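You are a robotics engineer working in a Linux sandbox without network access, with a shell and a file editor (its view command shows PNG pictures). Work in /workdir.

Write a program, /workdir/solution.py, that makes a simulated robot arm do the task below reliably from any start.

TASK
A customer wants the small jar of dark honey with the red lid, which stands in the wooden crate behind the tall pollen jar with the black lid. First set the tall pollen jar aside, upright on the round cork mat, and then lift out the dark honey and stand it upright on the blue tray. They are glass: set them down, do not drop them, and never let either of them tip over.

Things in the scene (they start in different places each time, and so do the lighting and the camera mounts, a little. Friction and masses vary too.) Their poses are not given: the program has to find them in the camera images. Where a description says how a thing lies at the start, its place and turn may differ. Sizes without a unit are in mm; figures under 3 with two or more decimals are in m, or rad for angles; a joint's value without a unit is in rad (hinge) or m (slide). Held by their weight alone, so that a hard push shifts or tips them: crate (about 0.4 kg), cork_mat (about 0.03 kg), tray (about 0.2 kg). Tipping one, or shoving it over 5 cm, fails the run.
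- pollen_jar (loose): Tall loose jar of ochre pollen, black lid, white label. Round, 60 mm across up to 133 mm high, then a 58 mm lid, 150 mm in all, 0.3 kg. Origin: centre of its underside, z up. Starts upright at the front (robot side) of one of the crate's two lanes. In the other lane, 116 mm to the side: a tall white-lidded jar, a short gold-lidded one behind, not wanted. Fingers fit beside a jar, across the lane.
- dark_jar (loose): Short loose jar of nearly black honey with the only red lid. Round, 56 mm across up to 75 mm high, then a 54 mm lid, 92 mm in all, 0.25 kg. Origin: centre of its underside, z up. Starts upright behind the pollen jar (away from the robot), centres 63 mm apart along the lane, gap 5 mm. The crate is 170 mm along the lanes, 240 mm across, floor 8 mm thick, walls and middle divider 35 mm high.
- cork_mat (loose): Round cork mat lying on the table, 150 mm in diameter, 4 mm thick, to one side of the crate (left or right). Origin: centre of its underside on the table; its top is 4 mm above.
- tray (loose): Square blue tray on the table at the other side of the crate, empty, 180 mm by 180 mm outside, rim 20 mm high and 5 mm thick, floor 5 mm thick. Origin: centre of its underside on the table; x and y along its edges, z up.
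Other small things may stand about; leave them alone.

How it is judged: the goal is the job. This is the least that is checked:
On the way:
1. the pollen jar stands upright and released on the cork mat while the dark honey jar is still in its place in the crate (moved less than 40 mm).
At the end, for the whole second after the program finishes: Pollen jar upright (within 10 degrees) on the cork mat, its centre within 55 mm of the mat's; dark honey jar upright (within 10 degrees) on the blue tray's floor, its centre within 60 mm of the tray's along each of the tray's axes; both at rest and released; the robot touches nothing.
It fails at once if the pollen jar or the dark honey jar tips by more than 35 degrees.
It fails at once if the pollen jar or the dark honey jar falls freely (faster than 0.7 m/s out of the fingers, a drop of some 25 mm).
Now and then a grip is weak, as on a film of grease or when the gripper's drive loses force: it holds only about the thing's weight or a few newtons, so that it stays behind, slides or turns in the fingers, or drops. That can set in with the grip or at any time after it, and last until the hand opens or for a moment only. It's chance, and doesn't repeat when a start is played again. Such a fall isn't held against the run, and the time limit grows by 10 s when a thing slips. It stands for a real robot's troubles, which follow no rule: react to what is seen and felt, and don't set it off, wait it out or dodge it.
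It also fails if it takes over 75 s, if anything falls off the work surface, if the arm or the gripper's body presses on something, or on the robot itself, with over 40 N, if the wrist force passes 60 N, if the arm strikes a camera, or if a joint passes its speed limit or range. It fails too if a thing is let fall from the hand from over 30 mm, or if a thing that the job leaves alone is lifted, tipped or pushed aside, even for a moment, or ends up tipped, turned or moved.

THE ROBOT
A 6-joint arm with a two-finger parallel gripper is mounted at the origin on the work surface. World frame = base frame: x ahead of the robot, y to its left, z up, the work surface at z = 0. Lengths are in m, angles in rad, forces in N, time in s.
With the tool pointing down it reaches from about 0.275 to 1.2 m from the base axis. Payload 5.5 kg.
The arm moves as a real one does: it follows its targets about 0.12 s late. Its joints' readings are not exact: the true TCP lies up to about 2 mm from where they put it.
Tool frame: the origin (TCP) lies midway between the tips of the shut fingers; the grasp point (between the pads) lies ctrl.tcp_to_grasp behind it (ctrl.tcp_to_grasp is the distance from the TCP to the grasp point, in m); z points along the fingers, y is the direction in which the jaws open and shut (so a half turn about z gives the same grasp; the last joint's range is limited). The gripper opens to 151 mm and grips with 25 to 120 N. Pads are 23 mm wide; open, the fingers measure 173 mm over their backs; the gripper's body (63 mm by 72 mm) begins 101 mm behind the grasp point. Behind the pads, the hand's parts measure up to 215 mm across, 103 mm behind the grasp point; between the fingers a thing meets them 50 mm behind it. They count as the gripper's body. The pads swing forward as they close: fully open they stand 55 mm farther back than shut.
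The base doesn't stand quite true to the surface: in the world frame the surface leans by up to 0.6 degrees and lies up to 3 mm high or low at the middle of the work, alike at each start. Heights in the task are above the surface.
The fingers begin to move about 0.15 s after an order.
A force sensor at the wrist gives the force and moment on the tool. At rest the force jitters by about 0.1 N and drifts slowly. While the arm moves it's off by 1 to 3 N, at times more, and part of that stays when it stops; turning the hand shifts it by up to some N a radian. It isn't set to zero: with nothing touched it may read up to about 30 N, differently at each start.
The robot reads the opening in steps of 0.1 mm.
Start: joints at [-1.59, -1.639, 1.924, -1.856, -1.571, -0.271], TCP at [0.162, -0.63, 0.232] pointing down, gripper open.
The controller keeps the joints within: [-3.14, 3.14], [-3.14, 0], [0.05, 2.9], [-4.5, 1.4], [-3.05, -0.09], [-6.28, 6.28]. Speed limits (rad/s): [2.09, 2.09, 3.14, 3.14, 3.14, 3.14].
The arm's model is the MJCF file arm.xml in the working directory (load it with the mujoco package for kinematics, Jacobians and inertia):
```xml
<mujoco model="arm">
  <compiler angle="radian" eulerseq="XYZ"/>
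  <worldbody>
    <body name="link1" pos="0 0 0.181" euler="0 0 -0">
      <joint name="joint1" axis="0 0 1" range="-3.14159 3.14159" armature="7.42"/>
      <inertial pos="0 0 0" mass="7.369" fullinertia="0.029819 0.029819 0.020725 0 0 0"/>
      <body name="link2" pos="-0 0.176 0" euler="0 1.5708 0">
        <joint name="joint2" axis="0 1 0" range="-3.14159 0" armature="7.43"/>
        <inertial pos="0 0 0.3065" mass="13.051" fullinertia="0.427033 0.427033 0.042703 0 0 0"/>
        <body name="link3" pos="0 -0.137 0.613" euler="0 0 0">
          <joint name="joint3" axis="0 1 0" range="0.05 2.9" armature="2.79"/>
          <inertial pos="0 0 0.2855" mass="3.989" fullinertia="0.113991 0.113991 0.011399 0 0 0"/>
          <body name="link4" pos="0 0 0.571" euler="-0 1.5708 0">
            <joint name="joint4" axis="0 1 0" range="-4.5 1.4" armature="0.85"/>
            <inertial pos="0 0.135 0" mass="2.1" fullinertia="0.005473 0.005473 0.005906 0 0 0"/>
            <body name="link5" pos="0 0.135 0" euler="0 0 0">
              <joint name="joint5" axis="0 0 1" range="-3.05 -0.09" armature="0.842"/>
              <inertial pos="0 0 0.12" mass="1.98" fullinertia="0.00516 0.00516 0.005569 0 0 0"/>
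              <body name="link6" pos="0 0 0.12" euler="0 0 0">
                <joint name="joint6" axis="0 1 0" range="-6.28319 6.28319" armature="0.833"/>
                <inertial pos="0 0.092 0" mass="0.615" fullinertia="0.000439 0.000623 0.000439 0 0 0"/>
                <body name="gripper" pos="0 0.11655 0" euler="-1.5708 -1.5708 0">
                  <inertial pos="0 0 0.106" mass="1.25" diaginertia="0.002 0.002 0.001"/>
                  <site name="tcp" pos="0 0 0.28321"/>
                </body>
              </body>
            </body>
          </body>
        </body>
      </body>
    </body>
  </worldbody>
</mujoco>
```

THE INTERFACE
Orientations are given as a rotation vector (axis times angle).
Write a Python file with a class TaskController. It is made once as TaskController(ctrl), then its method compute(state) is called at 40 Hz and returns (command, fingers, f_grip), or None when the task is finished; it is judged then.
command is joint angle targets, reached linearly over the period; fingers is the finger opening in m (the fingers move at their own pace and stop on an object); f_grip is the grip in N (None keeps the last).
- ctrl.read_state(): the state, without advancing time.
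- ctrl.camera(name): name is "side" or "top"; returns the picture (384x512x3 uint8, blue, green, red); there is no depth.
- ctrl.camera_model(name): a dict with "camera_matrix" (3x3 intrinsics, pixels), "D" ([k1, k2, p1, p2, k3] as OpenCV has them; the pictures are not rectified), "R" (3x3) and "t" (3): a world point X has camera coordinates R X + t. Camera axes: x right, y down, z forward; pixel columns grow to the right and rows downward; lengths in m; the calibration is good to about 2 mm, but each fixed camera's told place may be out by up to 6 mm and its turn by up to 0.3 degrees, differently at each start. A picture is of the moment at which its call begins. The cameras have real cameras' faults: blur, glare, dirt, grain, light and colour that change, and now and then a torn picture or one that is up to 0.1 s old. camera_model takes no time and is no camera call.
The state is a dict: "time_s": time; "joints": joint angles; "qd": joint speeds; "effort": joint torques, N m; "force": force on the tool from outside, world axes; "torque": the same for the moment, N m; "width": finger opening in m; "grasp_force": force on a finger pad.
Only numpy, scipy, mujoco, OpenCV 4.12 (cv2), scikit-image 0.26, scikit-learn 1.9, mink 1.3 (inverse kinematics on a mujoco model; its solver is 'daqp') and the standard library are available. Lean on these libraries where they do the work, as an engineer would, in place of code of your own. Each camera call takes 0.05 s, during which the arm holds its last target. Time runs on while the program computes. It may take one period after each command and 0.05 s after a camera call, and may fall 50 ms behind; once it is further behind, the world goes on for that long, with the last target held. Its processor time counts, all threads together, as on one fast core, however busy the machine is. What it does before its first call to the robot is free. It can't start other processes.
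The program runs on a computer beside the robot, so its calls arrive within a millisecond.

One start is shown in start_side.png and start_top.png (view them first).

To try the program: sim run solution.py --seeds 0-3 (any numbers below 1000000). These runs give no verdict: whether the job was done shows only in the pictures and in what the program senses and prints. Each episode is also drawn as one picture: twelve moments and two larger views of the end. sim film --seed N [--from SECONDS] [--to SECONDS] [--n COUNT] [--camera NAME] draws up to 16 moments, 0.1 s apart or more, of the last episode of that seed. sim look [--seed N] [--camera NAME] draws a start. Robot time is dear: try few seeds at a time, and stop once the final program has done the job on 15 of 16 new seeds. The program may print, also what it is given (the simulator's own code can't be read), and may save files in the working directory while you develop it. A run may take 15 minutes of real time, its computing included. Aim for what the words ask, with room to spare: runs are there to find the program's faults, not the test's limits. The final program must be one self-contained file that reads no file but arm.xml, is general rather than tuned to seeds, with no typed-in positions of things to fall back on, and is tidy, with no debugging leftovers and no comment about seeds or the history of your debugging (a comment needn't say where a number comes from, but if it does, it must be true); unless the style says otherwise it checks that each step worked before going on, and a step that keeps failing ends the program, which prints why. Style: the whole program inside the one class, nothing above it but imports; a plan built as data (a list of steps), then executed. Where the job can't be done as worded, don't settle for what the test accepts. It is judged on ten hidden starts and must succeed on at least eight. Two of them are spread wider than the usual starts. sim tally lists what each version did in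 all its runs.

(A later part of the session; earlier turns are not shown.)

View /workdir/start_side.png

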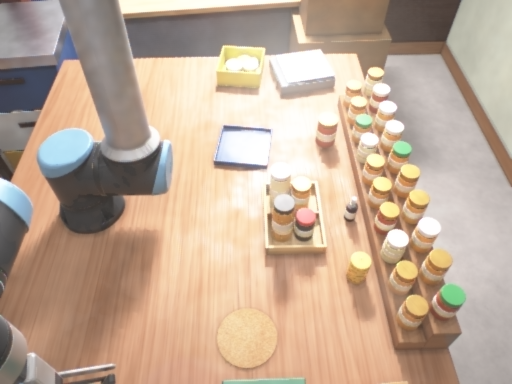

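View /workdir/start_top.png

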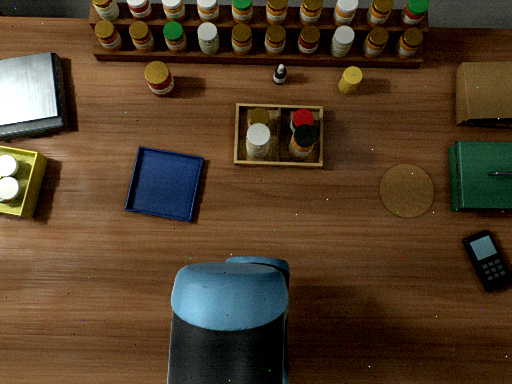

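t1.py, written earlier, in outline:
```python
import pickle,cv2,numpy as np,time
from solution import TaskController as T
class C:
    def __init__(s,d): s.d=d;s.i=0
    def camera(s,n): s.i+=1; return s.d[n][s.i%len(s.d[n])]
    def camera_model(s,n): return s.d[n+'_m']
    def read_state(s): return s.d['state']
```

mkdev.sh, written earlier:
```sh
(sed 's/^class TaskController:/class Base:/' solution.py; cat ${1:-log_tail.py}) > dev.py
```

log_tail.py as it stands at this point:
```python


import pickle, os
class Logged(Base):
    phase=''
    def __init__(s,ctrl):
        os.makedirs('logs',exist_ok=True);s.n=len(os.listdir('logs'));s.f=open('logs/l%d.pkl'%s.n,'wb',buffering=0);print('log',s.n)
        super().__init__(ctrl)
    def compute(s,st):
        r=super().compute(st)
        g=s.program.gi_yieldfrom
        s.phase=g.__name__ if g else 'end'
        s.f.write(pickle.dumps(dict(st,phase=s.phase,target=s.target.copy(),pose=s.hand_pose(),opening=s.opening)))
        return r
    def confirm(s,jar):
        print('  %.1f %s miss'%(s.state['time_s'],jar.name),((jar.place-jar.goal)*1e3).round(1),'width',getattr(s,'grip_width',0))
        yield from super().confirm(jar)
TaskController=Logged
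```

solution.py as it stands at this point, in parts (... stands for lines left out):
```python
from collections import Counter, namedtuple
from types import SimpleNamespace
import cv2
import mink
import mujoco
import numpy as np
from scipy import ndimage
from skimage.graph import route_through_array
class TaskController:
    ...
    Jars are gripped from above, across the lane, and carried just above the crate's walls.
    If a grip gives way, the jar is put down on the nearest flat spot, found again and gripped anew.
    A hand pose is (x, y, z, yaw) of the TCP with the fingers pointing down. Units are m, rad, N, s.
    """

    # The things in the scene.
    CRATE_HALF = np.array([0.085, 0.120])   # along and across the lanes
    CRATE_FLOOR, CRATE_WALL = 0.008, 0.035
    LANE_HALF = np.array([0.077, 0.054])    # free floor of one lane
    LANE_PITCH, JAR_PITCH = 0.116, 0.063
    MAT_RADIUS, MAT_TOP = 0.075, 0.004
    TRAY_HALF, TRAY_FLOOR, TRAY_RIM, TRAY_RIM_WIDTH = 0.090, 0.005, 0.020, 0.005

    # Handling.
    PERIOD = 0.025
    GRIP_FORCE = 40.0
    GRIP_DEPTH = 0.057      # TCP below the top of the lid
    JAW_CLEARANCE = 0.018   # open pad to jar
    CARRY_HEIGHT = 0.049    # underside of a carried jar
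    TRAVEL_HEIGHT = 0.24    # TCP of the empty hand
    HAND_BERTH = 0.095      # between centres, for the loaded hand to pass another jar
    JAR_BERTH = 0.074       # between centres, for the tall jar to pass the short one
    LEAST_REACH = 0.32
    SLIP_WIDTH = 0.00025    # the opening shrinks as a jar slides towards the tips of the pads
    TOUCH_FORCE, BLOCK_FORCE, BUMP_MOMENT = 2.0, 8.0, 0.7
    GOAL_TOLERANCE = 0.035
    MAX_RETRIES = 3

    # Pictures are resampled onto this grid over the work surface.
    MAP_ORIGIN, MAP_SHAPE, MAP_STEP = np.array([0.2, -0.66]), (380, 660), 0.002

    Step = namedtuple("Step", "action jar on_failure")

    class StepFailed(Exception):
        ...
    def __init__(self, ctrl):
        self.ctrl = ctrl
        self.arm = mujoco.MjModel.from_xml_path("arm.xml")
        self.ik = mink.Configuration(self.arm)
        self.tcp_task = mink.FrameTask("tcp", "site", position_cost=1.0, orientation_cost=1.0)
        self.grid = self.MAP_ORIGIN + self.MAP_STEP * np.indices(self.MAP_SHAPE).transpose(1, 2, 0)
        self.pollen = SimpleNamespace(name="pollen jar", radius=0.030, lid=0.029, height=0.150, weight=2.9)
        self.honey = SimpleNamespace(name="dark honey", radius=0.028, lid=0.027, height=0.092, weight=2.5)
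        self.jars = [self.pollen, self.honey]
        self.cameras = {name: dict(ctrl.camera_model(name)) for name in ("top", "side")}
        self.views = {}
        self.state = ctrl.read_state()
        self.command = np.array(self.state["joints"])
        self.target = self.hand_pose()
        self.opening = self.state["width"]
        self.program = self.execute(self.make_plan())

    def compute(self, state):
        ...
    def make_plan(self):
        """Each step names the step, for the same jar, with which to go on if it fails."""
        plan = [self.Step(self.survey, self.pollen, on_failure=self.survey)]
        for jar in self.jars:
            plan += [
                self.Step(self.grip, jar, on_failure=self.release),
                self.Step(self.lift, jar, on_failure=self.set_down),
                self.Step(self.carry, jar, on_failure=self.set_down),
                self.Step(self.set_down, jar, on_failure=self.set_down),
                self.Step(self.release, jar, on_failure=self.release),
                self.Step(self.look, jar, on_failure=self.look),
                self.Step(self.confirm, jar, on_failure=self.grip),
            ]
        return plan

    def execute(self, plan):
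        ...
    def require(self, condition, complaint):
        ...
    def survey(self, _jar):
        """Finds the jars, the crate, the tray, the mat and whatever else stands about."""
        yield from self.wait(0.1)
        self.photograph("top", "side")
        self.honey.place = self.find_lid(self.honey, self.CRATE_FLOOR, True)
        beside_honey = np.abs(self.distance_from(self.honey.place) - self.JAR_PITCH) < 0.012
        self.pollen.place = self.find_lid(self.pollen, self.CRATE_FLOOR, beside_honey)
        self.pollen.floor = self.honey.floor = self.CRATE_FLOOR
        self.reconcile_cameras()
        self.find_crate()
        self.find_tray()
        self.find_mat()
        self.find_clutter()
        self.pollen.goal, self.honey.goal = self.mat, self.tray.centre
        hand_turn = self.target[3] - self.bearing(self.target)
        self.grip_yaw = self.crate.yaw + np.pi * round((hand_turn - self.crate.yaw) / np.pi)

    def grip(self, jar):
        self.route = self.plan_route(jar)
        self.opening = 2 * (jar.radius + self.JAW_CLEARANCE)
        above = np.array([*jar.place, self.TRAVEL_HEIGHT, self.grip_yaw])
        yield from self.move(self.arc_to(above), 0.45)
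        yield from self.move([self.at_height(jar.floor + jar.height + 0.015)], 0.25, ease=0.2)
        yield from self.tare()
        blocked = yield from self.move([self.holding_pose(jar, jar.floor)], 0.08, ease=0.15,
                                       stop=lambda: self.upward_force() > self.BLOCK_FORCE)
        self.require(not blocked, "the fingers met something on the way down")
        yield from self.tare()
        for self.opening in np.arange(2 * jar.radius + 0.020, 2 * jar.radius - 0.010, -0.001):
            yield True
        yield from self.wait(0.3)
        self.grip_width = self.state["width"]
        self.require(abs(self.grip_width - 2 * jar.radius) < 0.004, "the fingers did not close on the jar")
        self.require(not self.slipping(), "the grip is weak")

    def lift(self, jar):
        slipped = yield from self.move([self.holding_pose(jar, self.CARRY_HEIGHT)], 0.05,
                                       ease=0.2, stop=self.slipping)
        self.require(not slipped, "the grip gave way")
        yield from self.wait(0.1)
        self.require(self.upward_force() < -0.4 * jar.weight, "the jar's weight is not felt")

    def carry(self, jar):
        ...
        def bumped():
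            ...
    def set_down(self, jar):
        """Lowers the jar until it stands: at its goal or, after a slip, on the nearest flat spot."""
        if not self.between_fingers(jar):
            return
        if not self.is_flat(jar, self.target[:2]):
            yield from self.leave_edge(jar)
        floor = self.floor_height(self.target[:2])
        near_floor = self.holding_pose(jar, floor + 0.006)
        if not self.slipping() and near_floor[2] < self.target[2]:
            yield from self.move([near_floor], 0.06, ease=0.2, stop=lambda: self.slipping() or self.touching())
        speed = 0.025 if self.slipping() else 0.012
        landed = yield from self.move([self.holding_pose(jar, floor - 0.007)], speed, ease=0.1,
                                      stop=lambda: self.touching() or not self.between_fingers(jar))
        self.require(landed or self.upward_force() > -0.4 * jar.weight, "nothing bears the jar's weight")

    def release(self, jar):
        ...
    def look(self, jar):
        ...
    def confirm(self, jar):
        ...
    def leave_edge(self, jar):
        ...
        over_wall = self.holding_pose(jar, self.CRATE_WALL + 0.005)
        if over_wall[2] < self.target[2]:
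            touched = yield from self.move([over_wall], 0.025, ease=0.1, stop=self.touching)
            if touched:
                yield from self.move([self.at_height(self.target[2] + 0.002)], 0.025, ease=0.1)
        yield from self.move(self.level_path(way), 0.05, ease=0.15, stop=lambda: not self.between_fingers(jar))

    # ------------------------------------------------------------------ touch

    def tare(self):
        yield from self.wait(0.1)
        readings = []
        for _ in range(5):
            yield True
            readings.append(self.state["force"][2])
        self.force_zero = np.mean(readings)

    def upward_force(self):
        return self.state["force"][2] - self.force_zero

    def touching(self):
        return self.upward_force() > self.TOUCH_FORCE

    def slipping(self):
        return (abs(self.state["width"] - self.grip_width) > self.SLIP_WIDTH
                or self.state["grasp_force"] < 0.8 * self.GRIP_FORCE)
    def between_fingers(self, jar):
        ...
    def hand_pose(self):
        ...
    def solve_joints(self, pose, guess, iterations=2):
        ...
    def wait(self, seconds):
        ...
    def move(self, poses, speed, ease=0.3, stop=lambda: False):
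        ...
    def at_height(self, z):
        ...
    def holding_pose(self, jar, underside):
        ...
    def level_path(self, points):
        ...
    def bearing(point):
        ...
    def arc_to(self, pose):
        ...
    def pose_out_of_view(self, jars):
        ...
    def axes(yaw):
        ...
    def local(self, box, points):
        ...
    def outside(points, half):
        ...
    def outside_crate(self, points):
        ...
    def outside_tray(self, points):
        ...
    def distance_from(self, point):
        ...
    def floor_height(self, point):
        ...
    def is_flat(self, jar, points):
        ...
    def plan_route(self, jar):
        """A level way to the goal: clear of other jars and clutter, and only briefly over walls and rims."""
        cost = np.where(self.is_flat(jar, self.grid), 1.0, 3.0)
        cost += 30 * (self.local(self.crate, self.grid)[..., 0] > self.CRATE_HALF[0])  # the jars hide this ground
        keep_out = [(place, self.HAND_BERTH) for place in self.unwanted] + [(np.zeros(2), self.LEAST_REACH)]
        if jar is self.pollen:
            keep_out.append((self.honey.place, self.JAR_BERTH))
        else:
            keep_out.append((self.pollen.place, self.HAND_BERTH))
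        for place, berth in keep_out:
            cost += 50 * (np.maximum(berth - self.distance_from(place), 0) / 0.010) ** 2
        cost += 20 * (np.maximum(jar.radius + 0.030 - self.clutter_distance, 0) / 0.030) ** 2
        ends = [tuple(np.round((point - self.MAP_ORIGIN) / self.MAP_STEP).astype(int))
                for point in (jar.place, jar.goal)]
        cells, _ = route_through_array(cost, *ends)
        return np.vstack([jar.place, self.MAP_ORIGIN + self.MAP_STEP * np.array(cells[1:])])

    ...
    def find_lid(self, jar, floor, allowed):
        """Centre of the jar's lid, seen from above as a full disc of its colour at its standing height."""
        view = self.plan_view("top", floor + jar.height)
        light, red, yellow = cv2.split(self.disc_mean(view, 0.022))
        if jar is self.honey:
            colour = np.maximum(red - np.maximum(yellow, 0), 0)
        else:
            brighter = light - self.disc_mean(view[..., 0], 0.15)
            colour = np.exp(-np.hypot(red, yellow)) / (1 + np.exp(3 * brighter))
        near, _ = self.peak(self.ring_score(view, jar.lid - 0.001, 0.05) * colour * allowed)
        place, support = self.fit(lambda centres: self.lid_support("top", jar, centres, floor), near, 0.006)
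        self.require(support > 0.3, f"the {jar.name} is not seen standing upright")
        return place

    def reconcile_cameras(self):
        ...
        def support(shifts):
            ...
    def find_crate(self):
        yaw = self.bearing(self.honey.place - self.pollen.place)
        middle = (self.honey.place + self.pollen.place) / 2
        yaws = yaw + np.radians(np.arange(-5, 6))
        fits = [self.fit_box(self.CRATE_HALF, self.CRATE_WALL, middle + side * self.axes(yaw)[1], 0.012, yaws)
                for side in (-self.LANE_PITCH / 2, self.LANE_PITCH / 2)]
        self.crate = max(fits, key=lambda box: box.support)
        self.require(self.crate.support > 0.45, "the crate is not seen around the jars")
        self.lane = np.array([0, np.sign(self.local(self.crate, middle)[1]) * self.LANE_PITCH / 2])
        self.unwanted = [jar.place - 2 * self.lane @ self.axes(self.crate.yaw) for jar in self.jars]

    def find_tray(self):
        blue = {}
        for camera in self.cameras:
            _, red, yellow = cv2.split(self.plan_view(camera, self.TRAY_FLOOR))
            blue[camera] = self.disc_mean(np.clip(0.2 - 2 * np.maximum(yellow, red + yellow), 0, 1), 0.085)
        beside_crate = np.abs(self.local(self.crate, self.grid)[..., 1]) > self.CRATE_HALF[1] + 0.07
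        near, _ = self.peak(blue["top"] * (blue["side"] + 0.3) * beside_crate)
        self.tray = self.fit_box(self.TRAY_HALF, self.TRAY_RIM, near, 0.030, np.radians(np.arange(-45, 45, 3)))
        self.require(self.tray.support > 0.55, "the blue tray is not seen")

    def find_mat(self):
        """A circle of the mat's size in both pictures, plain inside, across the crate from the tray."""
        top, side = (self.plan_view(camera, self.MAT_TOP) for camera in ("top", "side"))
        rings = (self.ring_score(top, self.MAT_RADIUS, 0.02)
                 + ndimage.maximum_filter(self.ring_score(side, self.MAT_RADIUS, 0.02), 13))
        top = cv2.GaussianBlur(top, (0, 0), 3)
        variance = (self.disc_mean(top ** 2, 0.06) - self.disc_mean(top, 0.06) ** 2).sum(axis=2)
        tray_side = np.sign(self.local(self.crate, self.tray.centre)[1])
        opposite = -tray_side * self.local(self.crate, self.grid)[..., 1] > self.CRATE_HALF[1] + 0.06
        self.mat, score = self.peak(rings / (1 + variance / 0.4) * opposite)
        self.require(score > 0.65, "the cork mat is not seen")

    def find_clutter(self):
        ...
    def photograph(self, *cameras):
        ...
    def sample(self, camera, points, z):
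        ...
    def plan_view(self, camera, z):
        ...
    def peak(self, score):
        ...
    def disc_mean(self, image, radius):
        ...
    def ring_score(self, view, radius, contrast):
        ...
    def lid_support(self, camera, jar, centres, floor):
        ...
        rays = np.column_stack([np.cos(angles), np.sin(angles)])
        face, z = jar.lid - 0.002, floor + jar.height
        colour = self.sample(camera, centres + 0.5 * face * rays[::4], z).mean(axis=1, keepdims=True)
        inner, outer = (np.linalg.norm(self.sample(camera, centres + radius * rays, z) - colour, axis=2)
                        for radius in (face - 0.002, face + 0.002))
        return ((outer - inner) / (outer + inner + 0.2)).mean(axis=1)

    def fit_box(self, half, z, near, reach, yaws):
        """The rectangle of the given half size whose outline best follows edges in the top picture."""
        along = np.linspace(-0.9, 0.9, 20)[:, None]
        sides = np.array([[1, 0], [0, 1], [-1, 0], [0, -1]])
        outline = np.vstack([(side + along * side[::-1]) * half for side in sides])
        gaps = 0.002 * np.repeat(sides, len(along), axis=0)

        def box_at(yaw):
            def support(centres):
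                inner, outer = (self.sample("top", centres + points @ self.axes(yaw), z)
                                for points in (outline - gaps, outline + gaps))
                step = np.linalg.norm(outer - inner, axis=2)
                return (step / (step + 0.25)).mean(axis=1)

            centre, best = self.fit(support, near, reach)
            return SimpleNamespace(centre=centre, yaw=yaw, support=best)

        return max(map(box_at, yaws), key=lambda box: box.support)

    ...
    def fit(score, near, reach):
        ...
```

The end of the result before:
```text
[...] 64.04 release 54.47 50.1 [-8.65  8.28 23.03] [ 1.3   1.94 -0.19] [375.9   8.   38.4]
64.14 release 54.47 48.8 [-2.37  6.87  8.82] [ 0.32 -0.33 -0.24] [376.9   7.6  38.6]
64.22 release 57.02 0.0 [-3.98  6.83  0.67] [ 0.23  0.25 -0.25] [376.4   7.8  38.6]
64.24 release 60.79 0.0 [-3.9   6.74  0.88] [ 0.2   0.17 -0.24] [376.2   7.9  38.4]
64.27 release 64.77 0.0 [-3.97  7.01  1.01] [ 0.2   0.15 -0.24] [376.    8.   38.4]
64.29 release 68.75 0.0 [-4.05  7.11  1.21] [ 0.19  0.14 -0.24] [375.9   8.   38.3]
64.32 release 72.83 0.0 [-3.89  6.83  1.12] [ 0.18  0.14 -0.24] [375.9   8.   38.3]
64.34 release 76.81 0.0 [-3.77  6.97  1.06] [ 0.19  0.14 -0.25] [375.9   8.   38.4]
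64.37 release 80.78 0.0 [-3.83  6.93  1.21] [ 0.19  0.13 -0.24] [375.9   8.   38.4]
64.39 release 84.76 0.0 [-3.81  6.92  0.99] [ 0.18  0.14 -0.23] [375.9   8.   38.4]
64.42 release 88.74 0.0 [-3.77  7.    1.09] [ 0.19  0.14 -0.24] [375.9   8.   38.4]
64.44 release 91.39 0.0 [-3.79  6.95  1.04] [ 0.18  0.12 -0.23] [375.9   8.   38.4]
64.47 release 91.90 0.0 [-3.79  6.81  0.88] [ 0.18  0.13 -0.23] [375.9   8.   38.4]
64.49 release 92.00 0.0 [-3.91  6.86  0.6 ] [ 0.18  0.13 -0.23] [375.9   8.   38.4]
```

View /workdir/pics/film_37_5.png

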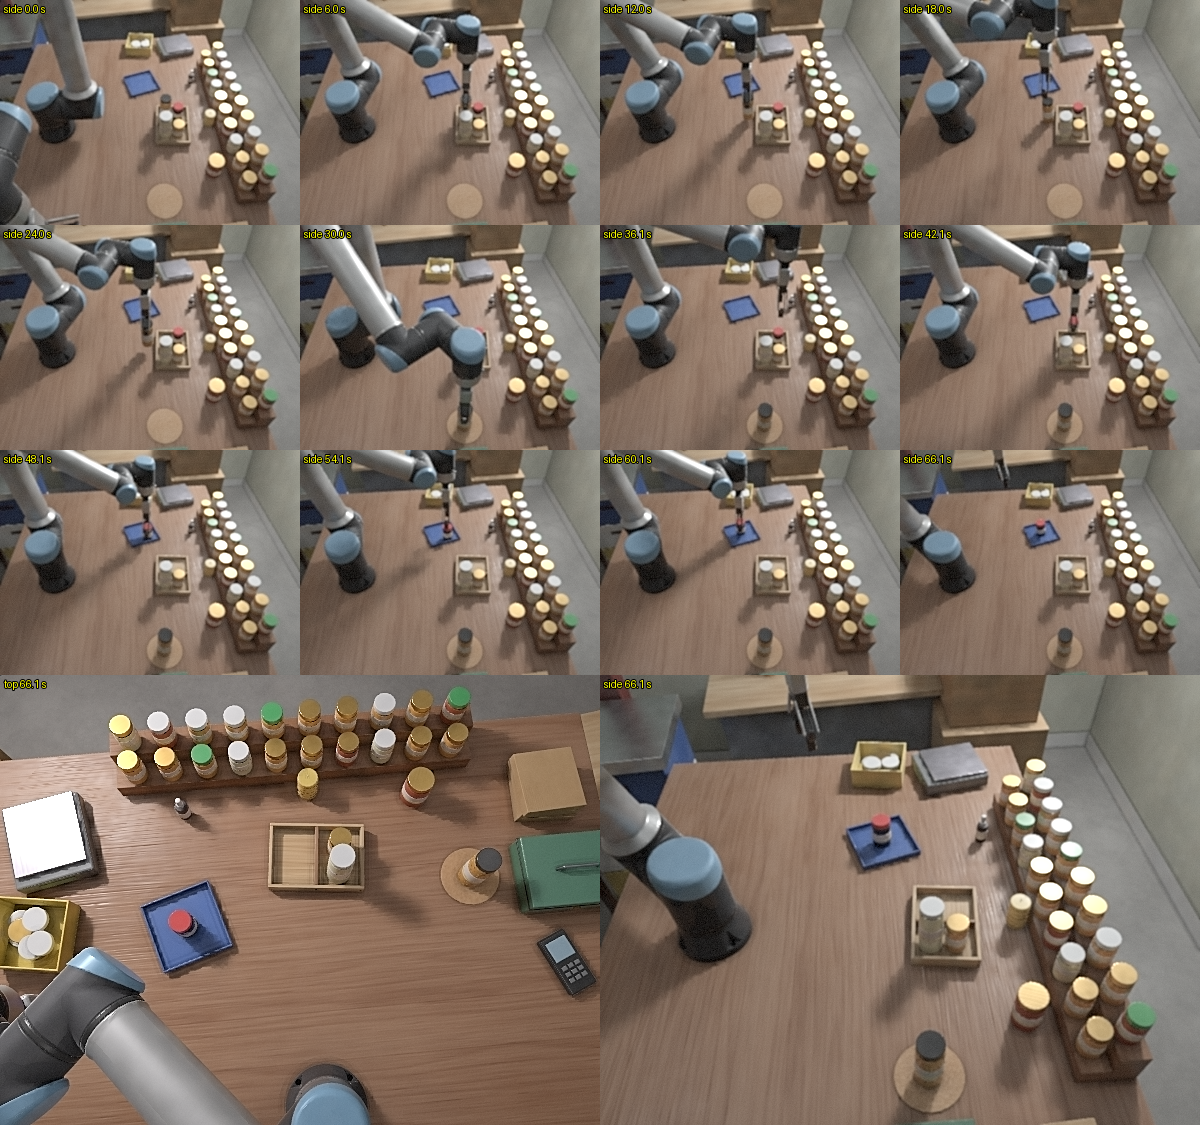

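```bash
cd /workdir; python - <<'E'
s=open('solution.py').read()
def rep(a,b):
    global s
    assert s.count(a)==1,a
    s=s.replace(a,b)
rep('''                self.Step(self.grip, jar, on_failure=self.release),
''','''                self.Step(self.approach, jar, on_failure=self.release),
                self.Step(self.grip, jar, on_failure=self.release),
                self.Step(self.check_grip, jar, on_failure=self.grip),
''')
rep("self.confirm, jar, on_failure=self.grip","self.confirm, jar, on_failure=self.approach")
rep("    def grip(self, jar):\n","    def approach(self, jar):\n")
rep('''on the way down")
        yield from self.tare()
''','''on the way down")

    def grip(self, jar):
        yield from self.open_fingers(jar)
        yield from self.tare()
''')
rep('''        self.require(not self.slipping(), "the grip is weak")
''','''
    def check_grip(self, _jar):
        yield True
        self.require(not self.slipping(), "the grip is weak")
''')
a=s.index("        speed = 0.025 if self.slipping()");b=s.index("    def look(")
s=s[:a]+'''        lowest = self.holding_pose(jar, floor - 0.007)
        for speed in (0.025 if self.slipping() else 0.012, 0.006):
            landed = yield from self.move([lowest], speed, ease=0.1,
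                                          stop=lambda: self.touching() or not self.between_fingers(jar))
            yield from self.wait(0.15)
            if not self.bearing_weight(jar):
                return
        self.require(landed, "the jar found nothing to stand on")

    def release(self, jar):
        jar.place = self.target[:2].copy()
        yield from self.open_fingers(jar)
        yield from self.move([self.at_height(self.TRAVEL_HEIGHT)], 0.2)

'''+s[b:]
s=s.replace("self.bearing_weight(jar)","self.feels_weight(jar)")
rep("self.require(self.upward_force() < -0.4 * jar.weight, ","self.require(self.feels_weight(jar), ")
rep('''    def touching(self):''','''    def feels_weight(self, jar):
        return self.upward_force() < -0.4 * jar.weight

    def touching(self):''')
rep('''    # ------------------------------------------------------------------ touch

''','''    # ------------------------------------------------------------------ fingers and touch

    def open_fingers(self, jar):
        self.opening = 2 * (jar.radius + self.JAW_CLEARANCE)
        deadline = self.state["time_s"] + 1.5
        while self.state["width"] < self.opening - 0.003:
            self.require(self.state["time_s"] < deadline, "the fingers did not open")
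            yield True

''')
rep('''        if jar is self.pollen:
            keep_out.append((self.honey.place, self.JAR_BERTH))
        else:
            keep_out.append((self.pollen.place, self.HAND_BERTH))
        for place, berth in keep_out:
            cost += 50 * (np.maximum(berth - self.distance_from(place), 0) / 0.010) ** 2
''','''        if jar is self.pollen:
            keep_out.append((self.honey.place, self.JAR_BERTH))
        else:
            keep_out.append((self.pollen.place, self.HAND_BERTH))
        intrusions = [berth - self.distance_from(place) for place, berth in keep_out]
        if jar is self.honey:   # held this low, the hand has its finger links level with the tall white jar
            from_white = (self.grid - self.unwanted[0]) @ self.axes(self.crate.yaw).T
            intrusions.append(self.pollen.radius + 0.020 - self.outside(from_white, self.LINKS_HALF))
        cost += 50 * ((np.maximum(intrusions, 0) / 0.010) ** 2).sum(axis=0)
''')
rep('''    LEAST_REACH = 0.32
''','''    LINKS_HALF = np.array([0.020, 0.078])   # outline of the opened fingers' links, from above
    LEAST_REACH = 0.32      # a loaded hand keeps this far from the base axis
''')
rep("MAX_RETRIES = 3","MAX_RETRIES = 4")
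rep('''        self.cameras = {name: dict(ctrl.camera_model(name)) for name in ("top", "side")}
''','')
rep('''        self.photograph("top", "side")
''','''        self.cameras = {name: dict(self.ctrl.camera_model(name)) for name in ("top", "side")}
        self.photograph(*self.cameras)
''')
open('solution.py','w').write(s)
E
python t7.py | sed 's/.*\] len \(.*\] len\)/len \1/' | cut -d']' -f2 | paste - - 
python - <<'E'
s=open('/workdir/log_tail.py').read()
s=s.replace("TaskController=Logged","""    def find_lid(s,jar,floor,allowed):
        p=super().find_lid(jar,floor,allowed)
        print('    sup %s %.2f'%(jar.name[:4],s.lid_support('top',jar,p[None,None],floor)[0]),end='')
        return p
TaskController=Logged""")
open('/workdir/log_tail.py','w').write(s)
E
sh mkdev.sh; sim run dev.py --seeds 11,13,17,20,22 2>&1 | grep -v drawn
```

```text
 len 0.58 clut 0.079 jars [0.095 0.116 0.277	 len 0.52 clut 0.045 jars [0.103 0.116 0.313
 len 0.53 clut 0.033 jars [0.11  0.116 0.289	 len 0.34 clut 0.094 jars [0.131 0.116 0.428
 len 0.60 clut 0.016 jars [0.094 0.116 0.272	 len 0.36 clut 0.106 jars [0.136 0.116 0.456
 len 0.51 clut 0.064 jars [0.101 0.116 0.323	 len 0.37 clut 0.084 jars [0.131 0.116 0.411
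 len 0.58 clut 0.062 jars [0.102 0.116 0.235	 len 0.60 clut 0.059 jars [0.097 0.114 0.295
 len 0.55 clut 0.034 jars [0.113 0.116 0.287	 len 0.60 clut 0.046 jars [0.095 0.115 0.26 
 len 0.33 clut 0.083 jars [0.132 0.116 0.396	 len 0.64 clut -0.008 jars [0.093 0.115 0.232
 len 0.39 clut 0.076 jars [0.132 0.116 0.419	 len 0.34 clut 0.120 jars [0.133 0.116 0.457
 len 0.57 clut 0.061 jars [0.095 0.115 0.306	 len 0.28 clut 0.144 jars [0.129 0.115 0.435
 len 0.33 clut 0.082 jars [0.131 0.116 0.434	 len 0.54 clut 0.083 jars [0.095 0.116 0.267
 len 0.38 clut 0.083 jars [0.128 0.115 0.388	 len 0.55 clut 0.047 jars [0.095 0.116 0.306
 len 0.56 clut -0.014 jars [0.095 0.116 0.324	 len 0.32 clut 0.084 jars [0.128 0.116 0.425
seed 11: ran (38.87 s, 1.02 s of it while the program computed)
  peaks (forces smoothed over 0.04 s; joint_speed as a share of its limit): {'wrist_N': 12.34, 'joint_speed': 0.48}
  printed:
    log 13
        sup dark 0.43    sup poll 0.55    sup poll 0.54    sup dark 0.58  17.9 pollen jar miss [1. 2.] width 0.058854
        sup dark 0.56  37.3 dark honey miss [-0.  1.] width 0.054773999999999996
    Done: the pollen jar stands on the mat and the dark honey on the tray.
seed 13: ran (38.23 s, 1.08 s of it while the program computed)
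  peaks (forces smoothed over 0.04 s; joint_speed as a share of its limit): {'wrist_N': 10.45, 'joint_speed': 0.33}
  printed:
    log 15
        sup dark 0.53    sup poll 0.55    sup poll 0.59    sup dark 0.62  19.1 pollen jar miss [1.5 4.5] width 0.058854
        sup dark 0.60  36.6 dark honey miss [-1.5  2.5] width 0.054773999999999996
    Done: the pollen jar stands on the mat and the dark honey on the tray.
seed 17: ran (39.44 s, 1.09 s of it while the program computed)
  peaks (forces smoothed over 0.04 s; joint_speed as a share of its limit): {'wrist_N': 10.0, 'joint_speed': 0.37}
  printed:
    log 14
        sup dark 0.77    sup poll 0.67    sup poll 0.67    sup dark 0.78  18.6 pollen jar miss [1. 2.] width 0.058854
        sup dark 0.67  37.9 dark honey miss [-0.5  4.5] width 0.054773999999999996
    Done: the pollen jar stands on the mat and the dark honey on the tray.
seed 20: ran (38.04 s, 0.97 s of it while the program computed)
  peaks (forces smoothed over 0.04 s; joint_speed as a share of its limit): {'wrist_N': 14.98, 'joint_speed': 0.38}
  printed:
    log 12
        sup dark 0.64    sup poll 0.60    sup poll 0.63    sup dark 0.67  19.2 pollen jar miss [ 0.5 -5. ] width 0.058854
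        sup dark 0.66  36.5 dark honey miss [ 0.5 -6. ] width 0.054773999999999996
    Done: the pollen jar stands on the mat and the dark honey on the tray.
seed 22: ran (38.6 s, 1.0 s of it while the program computed)
  peaks (forces smoothed over 0.04 s; joint_speed as a share of its limit): {'wrist_N': 11.48, 'joint_speed': 0.42}
  printed:
    log 16
        sup dark 0.72    sup poll 0.67    sup poll 0.38    sup dark 0.71  18.1 pollen jar miss [ 0.  -1.5] width 0.058854
        sup dark 0.57  37.0 dark honey miss [-3.  1.] width 0.054773999999999996
    Done: the pollen jar stands on the mat and the dark honey on the tray.
5 run
```

```bash
cd /workdir; cat > t9.py <<'E'
from t1 import *
rng=np.random.default_rng(0)
fs=[];bad=0;errs=[]
for i in range(24):
    d=pickle.load(open(f'data/g{i}.pkl','rb'));s=T(C(d));list(s.survey(None))
    req=s.require;s.require=lambda *a:None;row=[]
    for j,p in ((s.pollen,s.mat),(s.honey,s.tray.centre),(s.pollen,s.crate.centre+np.array([-.13,-.2])),(s.honey,s.crate.centre+np.array([-.13,-.2]))):
        q=s.find_lid(j,.004,s.distance_from(p)<.08);row.append(s.lid_support('top',j,q[None,None],.004)[0])
    fs.append(row)
    ref=np.r_[s.pollen.place,s.honey.place,s.mat,s.tray.centre,s.crate.centre]
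    for mode in ('dark','bright','blur','smudge','tint'):
        e=dict(d)
        for c in ('top','side'):
            F=np.array(d[c],np.float32)
            if mode=='dark':F=F*.45+rng.normal(0,5,F.shape)
            if mode=='bright':F=F*1.25+20
            if mode=='blur':F=np.array([cv2.GaussianBlur(f,(0,0),1.1) for f in F])
            if mode=='tint':F=F*rng.uniform(.8,1.2,3)
            if mode=='smudge':
                y,x=np.mgrid[:384,:512];m=s.cameras[c]
                for P in (s.pollen.place,s.mat,s.tray.centre):
                    u=m['camera_matrix']@(m['R']@np.r_[P,.05]+m['t']);u=u[:2]/u[2]+rng.normal(0,10,2)
                    w=.55*np.exp(-((x-u[0])**2+(y-u[1])**2)/2/18**2)[...,None];F=F*(1-w)+w*F.mean()*1.1
            e[c]=list(np.clip(F,0,255).astype(np.uint8))
        z=T(C(e))
        try:list(z.survey(None))
        except z.StepFailed as ex: print(i,mode,ex);continue
        er=np.abs(np.r_[z.pollen.place,z.honey.place,z.mat,z.tray.centre,z.crate.centre]-ref)*1e3;errs.append(er)
        if er[:4].max()>3 or er.max()>10:print(i,mode,er)
print('false support',np.round(np.max(fs,0)*100),np.round(np.median(fs,0)*100));print(np.max(errs,0))
E
python t9.py
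```

```text
4 dark the cork mat is not seen
11 dark the cork mat is not seen
13 dark the cork mat is not seen
false support [19. 17. 18. 18.] [13.  9. 13.  7.]
[2.  2.6 2.3 2.1 4.  2.  3.5 9.5 9.8 9.9]
```

```bash
cd /workdir; python - <<'E'
s=open('solution.py').read()
def rep(a,b):
    global s
    assert s.count(a)==1,a
    s=s.replace(a,b)
rep("support > 0.3, f","support > 0.25, f")
rep('''    def fit_box(self, half, z, near, reach, yaws):
        """The rectangle of the given half size whose outline best follows edges in the top picture."""''',
'''    def fit_box(self, half, wall, z, near, reach, yaws):
        """The pose of a box at which both edges of its rim best follow edges in the top picture."""''')
rep('''        outline = np.vstack([(side + along * side[::-1]) * half for side in sides])
        gaps = 0.002 * np.repeat(sides, len(along), axis=0)
''','''        square = np.vstack([side + along * side[::-1] for side in sides])
        outline = np.vstack([square * half, square * (half - wall)])
        gaps = 0.002 * np.tile(np.repeat(sides, len(along), axis=0), (2, 1))
''')
rep("np.linspace(-0.9, 0.9, 20)","np.linspace(-0.9, 0.9, 14)")
rep('''        fits = [self.fit_box(self.CRATE_HALF, self.CRATE_WALL, middle + side * self.axes(yaw)[1], 0.012, yaws)
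''','''        fits = [self.fit_box(self.CRATE_HALF, self.CRATE_WALL_WIDTH, self.CRATE_WALL,
                             middle + side * self.axes(yaw)[1], 0.012, yaws)
''')
rep('''        self.tray = self.fit_box(self.TRAY_HALF, self.TRAY_RIM, near, 0.030, np.radians(np.arange(-45, 45, 3)))
''','''        yaws = np.radians(np.arange(-45, 45, 3))
        self.tray = self.fit_box(self.TRAY_HALF, self.TRAY_RIM_WIDTH, self.TRAY_RIM, near, 0.030, yaws)
''')
rep("CRATE_FLOOR, CRATE_WALL = 0.008, 0.035","CRATE_FLOOR, CRATE_WALL, CRATE_WALL_WIDTH = 0.008, 0.035, 0.008")
rep('''        top, side = (self.plan_view(camera, self.MAT_TOP) for camera in ("top", "side"))
        rings = (self.ring_score(top, self.MAT_RADIUS, 0.02)
                 + ndimage.maximum_filter(self.ring_score(side, self.MAT_RADIUS, 0.02), 13))
''','''        top, side = (cv2.GaussianBlur(self.plan_view(camera, self.MAT_TOP), (0, 0), 1.2)
                     for camera in ("top", "side"))
        rings = (self.ring_score(top, self.MAT_RADIUS, 0.015)
                 + ndimage.maximum_filter(self.ring_score(side, self.MAT_RADIUS, 0.015), 13))
''')
rep('''        self.mat, score = self.peak(rings / (1 + variance / 0.4) * opposite)
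        self.require(score > 0.65, "the cork mat is not seen")
''','''        score = rings / (1 + variance / 0.4) * opposite
        self.mat, best = self.peak(score)
        _, rival = self.peak(score * (self.distance_from(self.mat) > 0.04))
        self.require(best > 1.15 * rival, "the cork mat is not seen")
''')
open('solution.py','w').write(s)
E
sed -i 's/^fs=\[\];/import solution,types\nsrc=open("solution.py").read().replace("        self.require(best > 1.15","        STAT.append((best\/rival,best,self.crate.support,self.tray.support))\\n        self.require(best > 1.15");STAT=[];G={"STAT":STAT};exec(src,G);T=G["TaskController"]\nfs=[];/' t9.py
cat >> t9.py <<'E'
S=np.array(STAT);np.set_printoptions(precision=2);print(np.sort(S,0)[:8].T, np.sort(S[::6],0)[:4].T)
for i in range(24):
    s=T(C(pickle.load(open(f'data/g{i}.pkl','rb'))));list(s.survey(None));print((s.local(s.crate,(s.pollen.place+s.honey.place)/2)*1e3).round(),end=' ')
E
python t9.py
```

```text
11 blur the blue tray is not seen
false support [19. 17. 18. 18.] [13.  8. 13.  7.]
[2.  2.6 2.3 2.1 4.  6.  6.5 7.  9.3 3. ]
[[1.2  1.3  1.34 1.37 1.43 1.46 1.55 1.59]
 [0.6  0.67 0.75 0.84 0.84 0.85 0.87 0.89]
 [0.52 0.54 0.56 0.57 0.57 0.59 0.59 0.59]
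 [0.59 0.63 0.64 0.65 0.65 0.66 0.68 0.69]] [[1.43 1.64 1.65 1.71]
 [0.75 0.84 0.91 0.99]
 [0.64 0.68 0.71 0.72]
 [0.65 0.79 0.79 0.79]]
[ -2. -59.] [-6. 55.] [-2. 54.] [ -2. -58.] [ -3. -58.] [-6. 57.] [-6. 57.] [ -3. -58.] [-4. 58.] [ -4. -59.] [  0. -63.] [ -3. -59.] [ -3. -59.] [-3. 56.] [ -3. -56.] [-4. 57.] [-4. 57.] [-7. 56.] [ -4. -58.] [-7. 57.] [  1. -58.] [-7. 57.] [-7. 58.] [ -4. -57.]
```

```bash
cd /workdir; sed -i 's/self.tray.support > 0.55/self.tray.support > 0.45/; s/self.crate.support > 0.45/self.crate.support > 0.4/' solution.py; sed -n 1,250p solution.py; awk 'length>120' solution.py; sim run solution.py --seeds 100-103
```

```text
from collections import Counter, namedtuple
from types import SimpleNamespace

import cv2
import mink
import mujoco
import numpy as np
from scipy import ndimage
from skimage.graph import route_through_array


class TaskController:
    """Stands the pollen jar on the cork mat, then the dark honey on the blue tray.

    Jars are gripped from above, across the lane, and carried just above the crate's walls.
    If a grip gives way, the jar is put down on the nearest flat spot, found again and gripped anew.
    A hand pose is (x, y, z, yaw) of the TCP with the fingers pointing down. Units are m, rad, N, s.
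    """

    # The things in the scene.
    CRATE_HALF = np.array([0.085, 0.120])   # along and across the lanes
    CRATE_FLOOR, CRATE_WALL, CRATE_WALL_WIDTH = 0.008, 0.035, 0.008
    LANE_HALF = np.array([0.077, 0.054])    # free floor of one lane
    LANE_PITCH, JAR_PITCH = 0.116, 0.063
    MAT_RADIUS, MAT_TOP = 0.075, 0.004
    TRAY_HALF, TRAY_FLOOR, TRAY_RIM, TRAY_RIM_WIDTH = 0.090, 0.005, 0.020, 0.005

    # Handling.
    PERIOD = 0.025
    GRIP_FORCE = 40.0
    GRIP_DEPTH = 0.057      # TCP below the top of the lid
    JAW_CLEARANCE = 0.018   # open pad to jar
    CARRY_HEIGHT = 0.049    # underside of a carried jar
    TRAVEL_HEIGHT = 0.24    # TCP of the empty hand
    HAND_BERTH = 0.095      # between centres, for the loaded hand to pass another jar
    JAR_BERTH = 0.074       # between centres, for the tall jar to pass the short one
    LINKS_HALF = np.array([0.020, 0.078])   # outline of the opened fingers' links, from above
    LEAST_REACH = 0.32      # a loaded hand keeps this far from the base axis
    SLIP_WIDTH = 0.00025    # the opening shrinks as a jar slides towards the tips of the pads
    TOUCH_FORCE, BLOCK_FORCE, BUMP_MOMENT = 2.0, 8.0, 0.7
    GOAL_TOLERANCE = 0.035
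    MAX_RETRIES = 4

    # Pictures are resampled onto this grid over the work surface.
    MAP_ORIGIN, MAP_SHAPE, MAP_STEP = np.array([0.2, -0.66]), (380, 660), 0.002

    Step = namedtuple("Step", "action jar on_failure")

    class StepFailed(Exception):
        pass

    def __init__(self, ctrl):
        self.ctrl = ctrl
        self.arm = mujoco.MjModel.from_xml_path("arm.xml")
        self.ik = mink.Configuration(self.arm)
        self.tcp_task = mink.FrameTask("tcp", "site", position_cost=1.0, orientation_cost=1.0)
        self.grid = self.MAP_ORIGIN + self.MAP_STEP * np.indices(self.MAP_SHAPE).transpose(1, 2, 0)
        self.pollen = SimpleNamespace(name="pollen jar", radius=0.030, lid=0.029, height=0.150, weight=2.9)
        self.honey = SimpleNamespace(name="dark honey", radius=0.028, lid=0.027, height=0.092, weight=2.5)
        self.jars = [self.pollen, self.honey]
        self.views = {}
        self.state = ctrl.read_state()
        self.command = np.array(self.state["joints"])
        self.target = self.hand_pose()
        self.opening = self.state["width"]
        self.program = self.execute(self.make_plan())

    def compute(self, state):
        self.state = state
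        if not next(self.program, False):
            return None
        self.command = self.solve_joints(self.target, self.command)
        return self.command, self.opening, self.GRIP_FORCE

    # ------------------------------------------------------------------ plan

    def make_plan(self):
        """Each step names the step, for the same jar, with which to go on if it fails."""
        plan = [self.Step(self.survey, self.pollen, on_failure=self.survey)]
        for jar in self.jars:
            plan += [
                self.Step(self.approach, jar, on_failure=self.release),
                self.Step(self.grip, jar, on_failure=self.release),
                self.Step(self.check_grip, jar, on_failure=self.grip),
                self.Step(self.lift, jar, on_failure=self.set_down),
                self.Step(self.carry, jar, on_failure=self.set_down),
                self.Step(self.set_down, jar, on_failure=self.set_down),
                self.Step(self.release, jar, on_failure=self.release),
                self.Step(self.look, jar, on_failure=self.look),
                self.Step(self.confirm, jar, on_failure=self.approach),
            ]
        return plan

    def execute(self, plan):
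        """Runs the plan, yielding once per control period, as every step does."""
        retries = Counter()
        index = 0
        while index < len(plan):
            step = plan[index]
            try:
                yield from step.action(step.jar)
                index += 1
            except self.StepFailed as reason:
                print(f"{self.state['time_s']:.1f} s, {step.action.__name__} ({step.jar.name}): {reason}")
                resume = next(i for i, other in enumerate(plan)
                              if other.action == step.on_failure and other.jar is step.jar)
                if resume <= index:
                    retries[index] += 1
                    if retries[index] > self.MAX_RETRIES:
                        print(f"Giving up after {retries[index]} tries: {reason}")
                        return
                index = resume
        print("Done: the pollen jar stands on the mat and the dark honey on the tray.")

    def require(self, condition, complaint):
        if not condition:
            raise self.StepFailed(complaint)

    # ------------------------------------------------------------------ steps

    def survey(self, _jar):
        """Finds the jars, the crate, the tray, the mat and whatever else stands about."""
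        yield from self.wait(0.1)
        self.cameras = {name: dict(self.ctrl.camera_model(name)) for name in ("top", "side")}
        self.photograph(*self.cameras)
        self.honey.place = self.find_lid(self.honey, self.CRATE_FLOOR, True)
        beside_honey = np.abs(self.distance_from(self.honey.place) - self.JAR_PITCH) < 0.012
        self.pollen.place = self.find_lid(self.pollen, self.CRATE_FLOOR, beside_honey)
        self.pollen.floor = self.honey.floor = self.CRATE_FLOOR
        self.reconcile_cameras()
        self.find_crate()
        self.find_tray()
        self.find_mat()
        self.find_clutter()
        self.pollen.goal, self.honey.goal = self.mat, self.tray.centre
        hand_turn = self.target[3] - self.bearing(self.target)
        self.grip_yaw = self.crate.yaw + np.pi * round((hand_turn - self.crate.yaw) / np.pi)

    def approach(self, jar):
        self.route = self.plan_route(jar)
        self.opening = 2 * (jar.radius + self.JAW_CLEARANCE)
        above = np.array([*jar.place, self.TRAVEL_HEIGHT, self.grip_yaw])
        yield from self.move(self.arc_to(above), 0.45)
        yield from self.move([self.at_height(jar.floor + jar.height + 0.015)], 0.25, ease=0.2)
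        yield from self.tare()
        blocked = yield from self.move([self.holding_pose(jar, jar.floor)], 0.08, ease=0.15,
                                       stop=lambda: self.upward_force() > self.BLOCK_FORCE)
        self.require(not blocked, "the fingers met something on the way down")

    def grip(self, jar):
        yield from self.open_fingers(jar)
        yield from self.tare()
        for self.opening in np.arange(2 * jar.radius + 0.020, 2 * jar.radius - 0.010, -0.001):
            yield True
        yield from self.wait(0.3)
        self.grip_width = self.state["width"]
        self.require(abs(self.grip_width - 2 * jar.radius) < 0.004, "the fingers did not close on the jar")

    def check_grip(self, _jar):
        yield True
        self.require(not self.slipping(), "the grip is weak")

    def lift(self, jar):
        slipped = yield from self.move([self.holding_pose(jar, self.CARRY_HEIGHT)], 0.05,
                                       ease=0.2, stop=self.slipping)
        self.require(not slipped, "the grip gave way")
        yield from self.wait(0.1)
        self.require(self.feels_weight(jar), "the jar's weight is not felt")

    def carry(self, jar):
        moment = np.array(self.state["torque"])

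        def bumped():
            return np.linalg.norm(self.state["torque"] - moment) > self.BUMP_MOMENT

        stopped = yield from self.move(self.level_path(self.route), 0.10,
                                       stop=lambda: self.slipping() or bumped())
        self.require(not stopped, "the grip gave way" if self.slipping() else "the jar brushed something")

    def set_down(self, jar):
        """Lowers the jar until it stands: at its goal or, after a slip, on the nearest flat spot."""
        if not self.between_fingers(jar):
            return
        if not self.is_flat(jar, self.target[:2]):
            yield from self.leave_edge(jar)
        floor = self.floor_height(self.target[:2])
        near_floor = self.holding_pose(jar, floor + 0.006)
        if not self.slipping() and near_floor[2] < self.target[2]:
            yield from self.move([near_floor], 0.06, ease=0.2, stop=lambda: self.slipping() or self.touching())
        lowest = self.holding_pose(jar, floor - 0.007)
        for speed in (0.025 if self.slipping() else 0.012, 0.006):
            landed = yield from self.move([lowest], speed, ease=0.1,
                                          stop=lambda: self.touching() or not self.between_fingers(jar))
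            yield from self.wait(0.15)
            if not self.feels_weight(jar):
                return
        self.require(landed, "the jar found nothing to stand on")

    def release(self, jar):
        jar.place = self.target[:2].copy()
        yield from self.open_fingers(jar)
        yield from self.move([self.at_height(self.TRAVEL_HEIGHT)], 0.2)

    def look(self, jar):
        """Swings the arm out of the picture and finds this jar, and the one still to come, standing."""
        jars = self.jars if jar is self.pollen else [jar]
        yield from self.move(self.arc_to(self.pose_out_of_view(jars)), 0.45)
        yield from self.wait(0.15)
        self.photograph("top")
        for each in jars:
            nearby = self.distance_from(each.place) < 0.08
            each.place = self.find_lid(each, self.floor_height(each.place), nearby)
            each.floor = self.floor_height(each.place)

    def confirm(self, jar):
        miss = np.linalg.norm(jar.place - jar.goal)
        self.require(miss < self.GOAL_TOLERANCE, f"it stands {1000 * miss:.0f} mm from its goal")
        yield True

    def leave_edge(self, jar):
        """Takes a slipping jar from over a wall or rim to the nearest flat spot of its route."""
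        here = np.linalg.norm(self.route - self.hand_pose()[:2], axis=1).argmin()
        flat = self.is_flat(jar, self.route)
        flat[[0, -1]] = True
        spot = min(np.flatnonzero(flat), key=lambda index: abs(index - here))
        way = self.route[here:spot + 1] if spot >= here else self.route[spot:here + 1][::-1]
        over_wall = self.holding_pose(jar, self.CRATE_WALL + 0.005)
        if over_wall[2] < self.target[2]:
            touched = yield from self.move([over_wall], 0.025, ease=0.1, stop=self.touching)
            if touched:
                yield from self.move([self.at_height(self.target[2] + 0.002)], 0.025, ease=0.1)
        yield from self.move(self.level_path(way), 0.05, ease=0.15, stop=lambda: not self.between_fingers(jar))

    # ------------------------------------------------------------------ fingers and touch

    def open_fingers(self, jar):
        self.opening = 2 * (jar.radius + self.JAW_CLEARANCE)
        deadline = self.state["time_s"] + 1.5
        while self.state["width"] < self.opening - 0.003:
            self.require(self.state["time_s"] < deadline, "the fingers did not open")
            yield True

    def tare(self):
        yield from self.wait(0.1)
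        readings = []
        for _ in range(5):
            yield True
            readings.append(self.state["force"][2])
        self.force_zero = np.mean(readings)

seed 100: ran (38.09 s, 1.19 s of it while the program computed)
  peaks (forces smoothed over 0.04 s; joint_speed as a share of its limit): {'wrist_N': 13.9, 'joint_speed': 0.4}
  printed:
    Done: the pollen jar stands on the mat and the dark honey on the tray.
seed 101: ran (36.9 s, 1.07 s of it while the program computed)
  peaks (forces smoothed over 0.04 s; joint_speed as a share of its limit): {'wrist_N': 9.99, 'joint_speed': 0.38}
  printed:
    Done: the pollen jar stands on the mat and the dark honey on the tray.
seed 102: ran (38.46 s, 1.08 s of it while the program computed)
  peaks (forces smoothed over 0.04 s; joint_speed as a share of its limit): {'wrist_N': 11.0, 'joint_speed': 0.38}
  printed:
    Done: the pollen jar stands on the mat and the dark honey on the tray.
seed 103: ran (39.85 s, 1.12 s of it while the program computed)
  peaks (forces smoothed over 0.04 s; joint_speed as a share of its limit): {'wrist_N': 11.5, 'joint_speed': 0.35}
  printed:
    Done: the pollen jar stands on the mat and the dark honey on the tray.
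seed 100 drawn, picture: /workdir/pics/film_46_100.png
seed 101 drawn, picture: /workdir/pics/film_46_101.png
seed 102 drawn, picture: /workdir/pics/film_46_102.png
seed 103 drawn, picture: /workdir/pics/film_46_103.png
4 run
```

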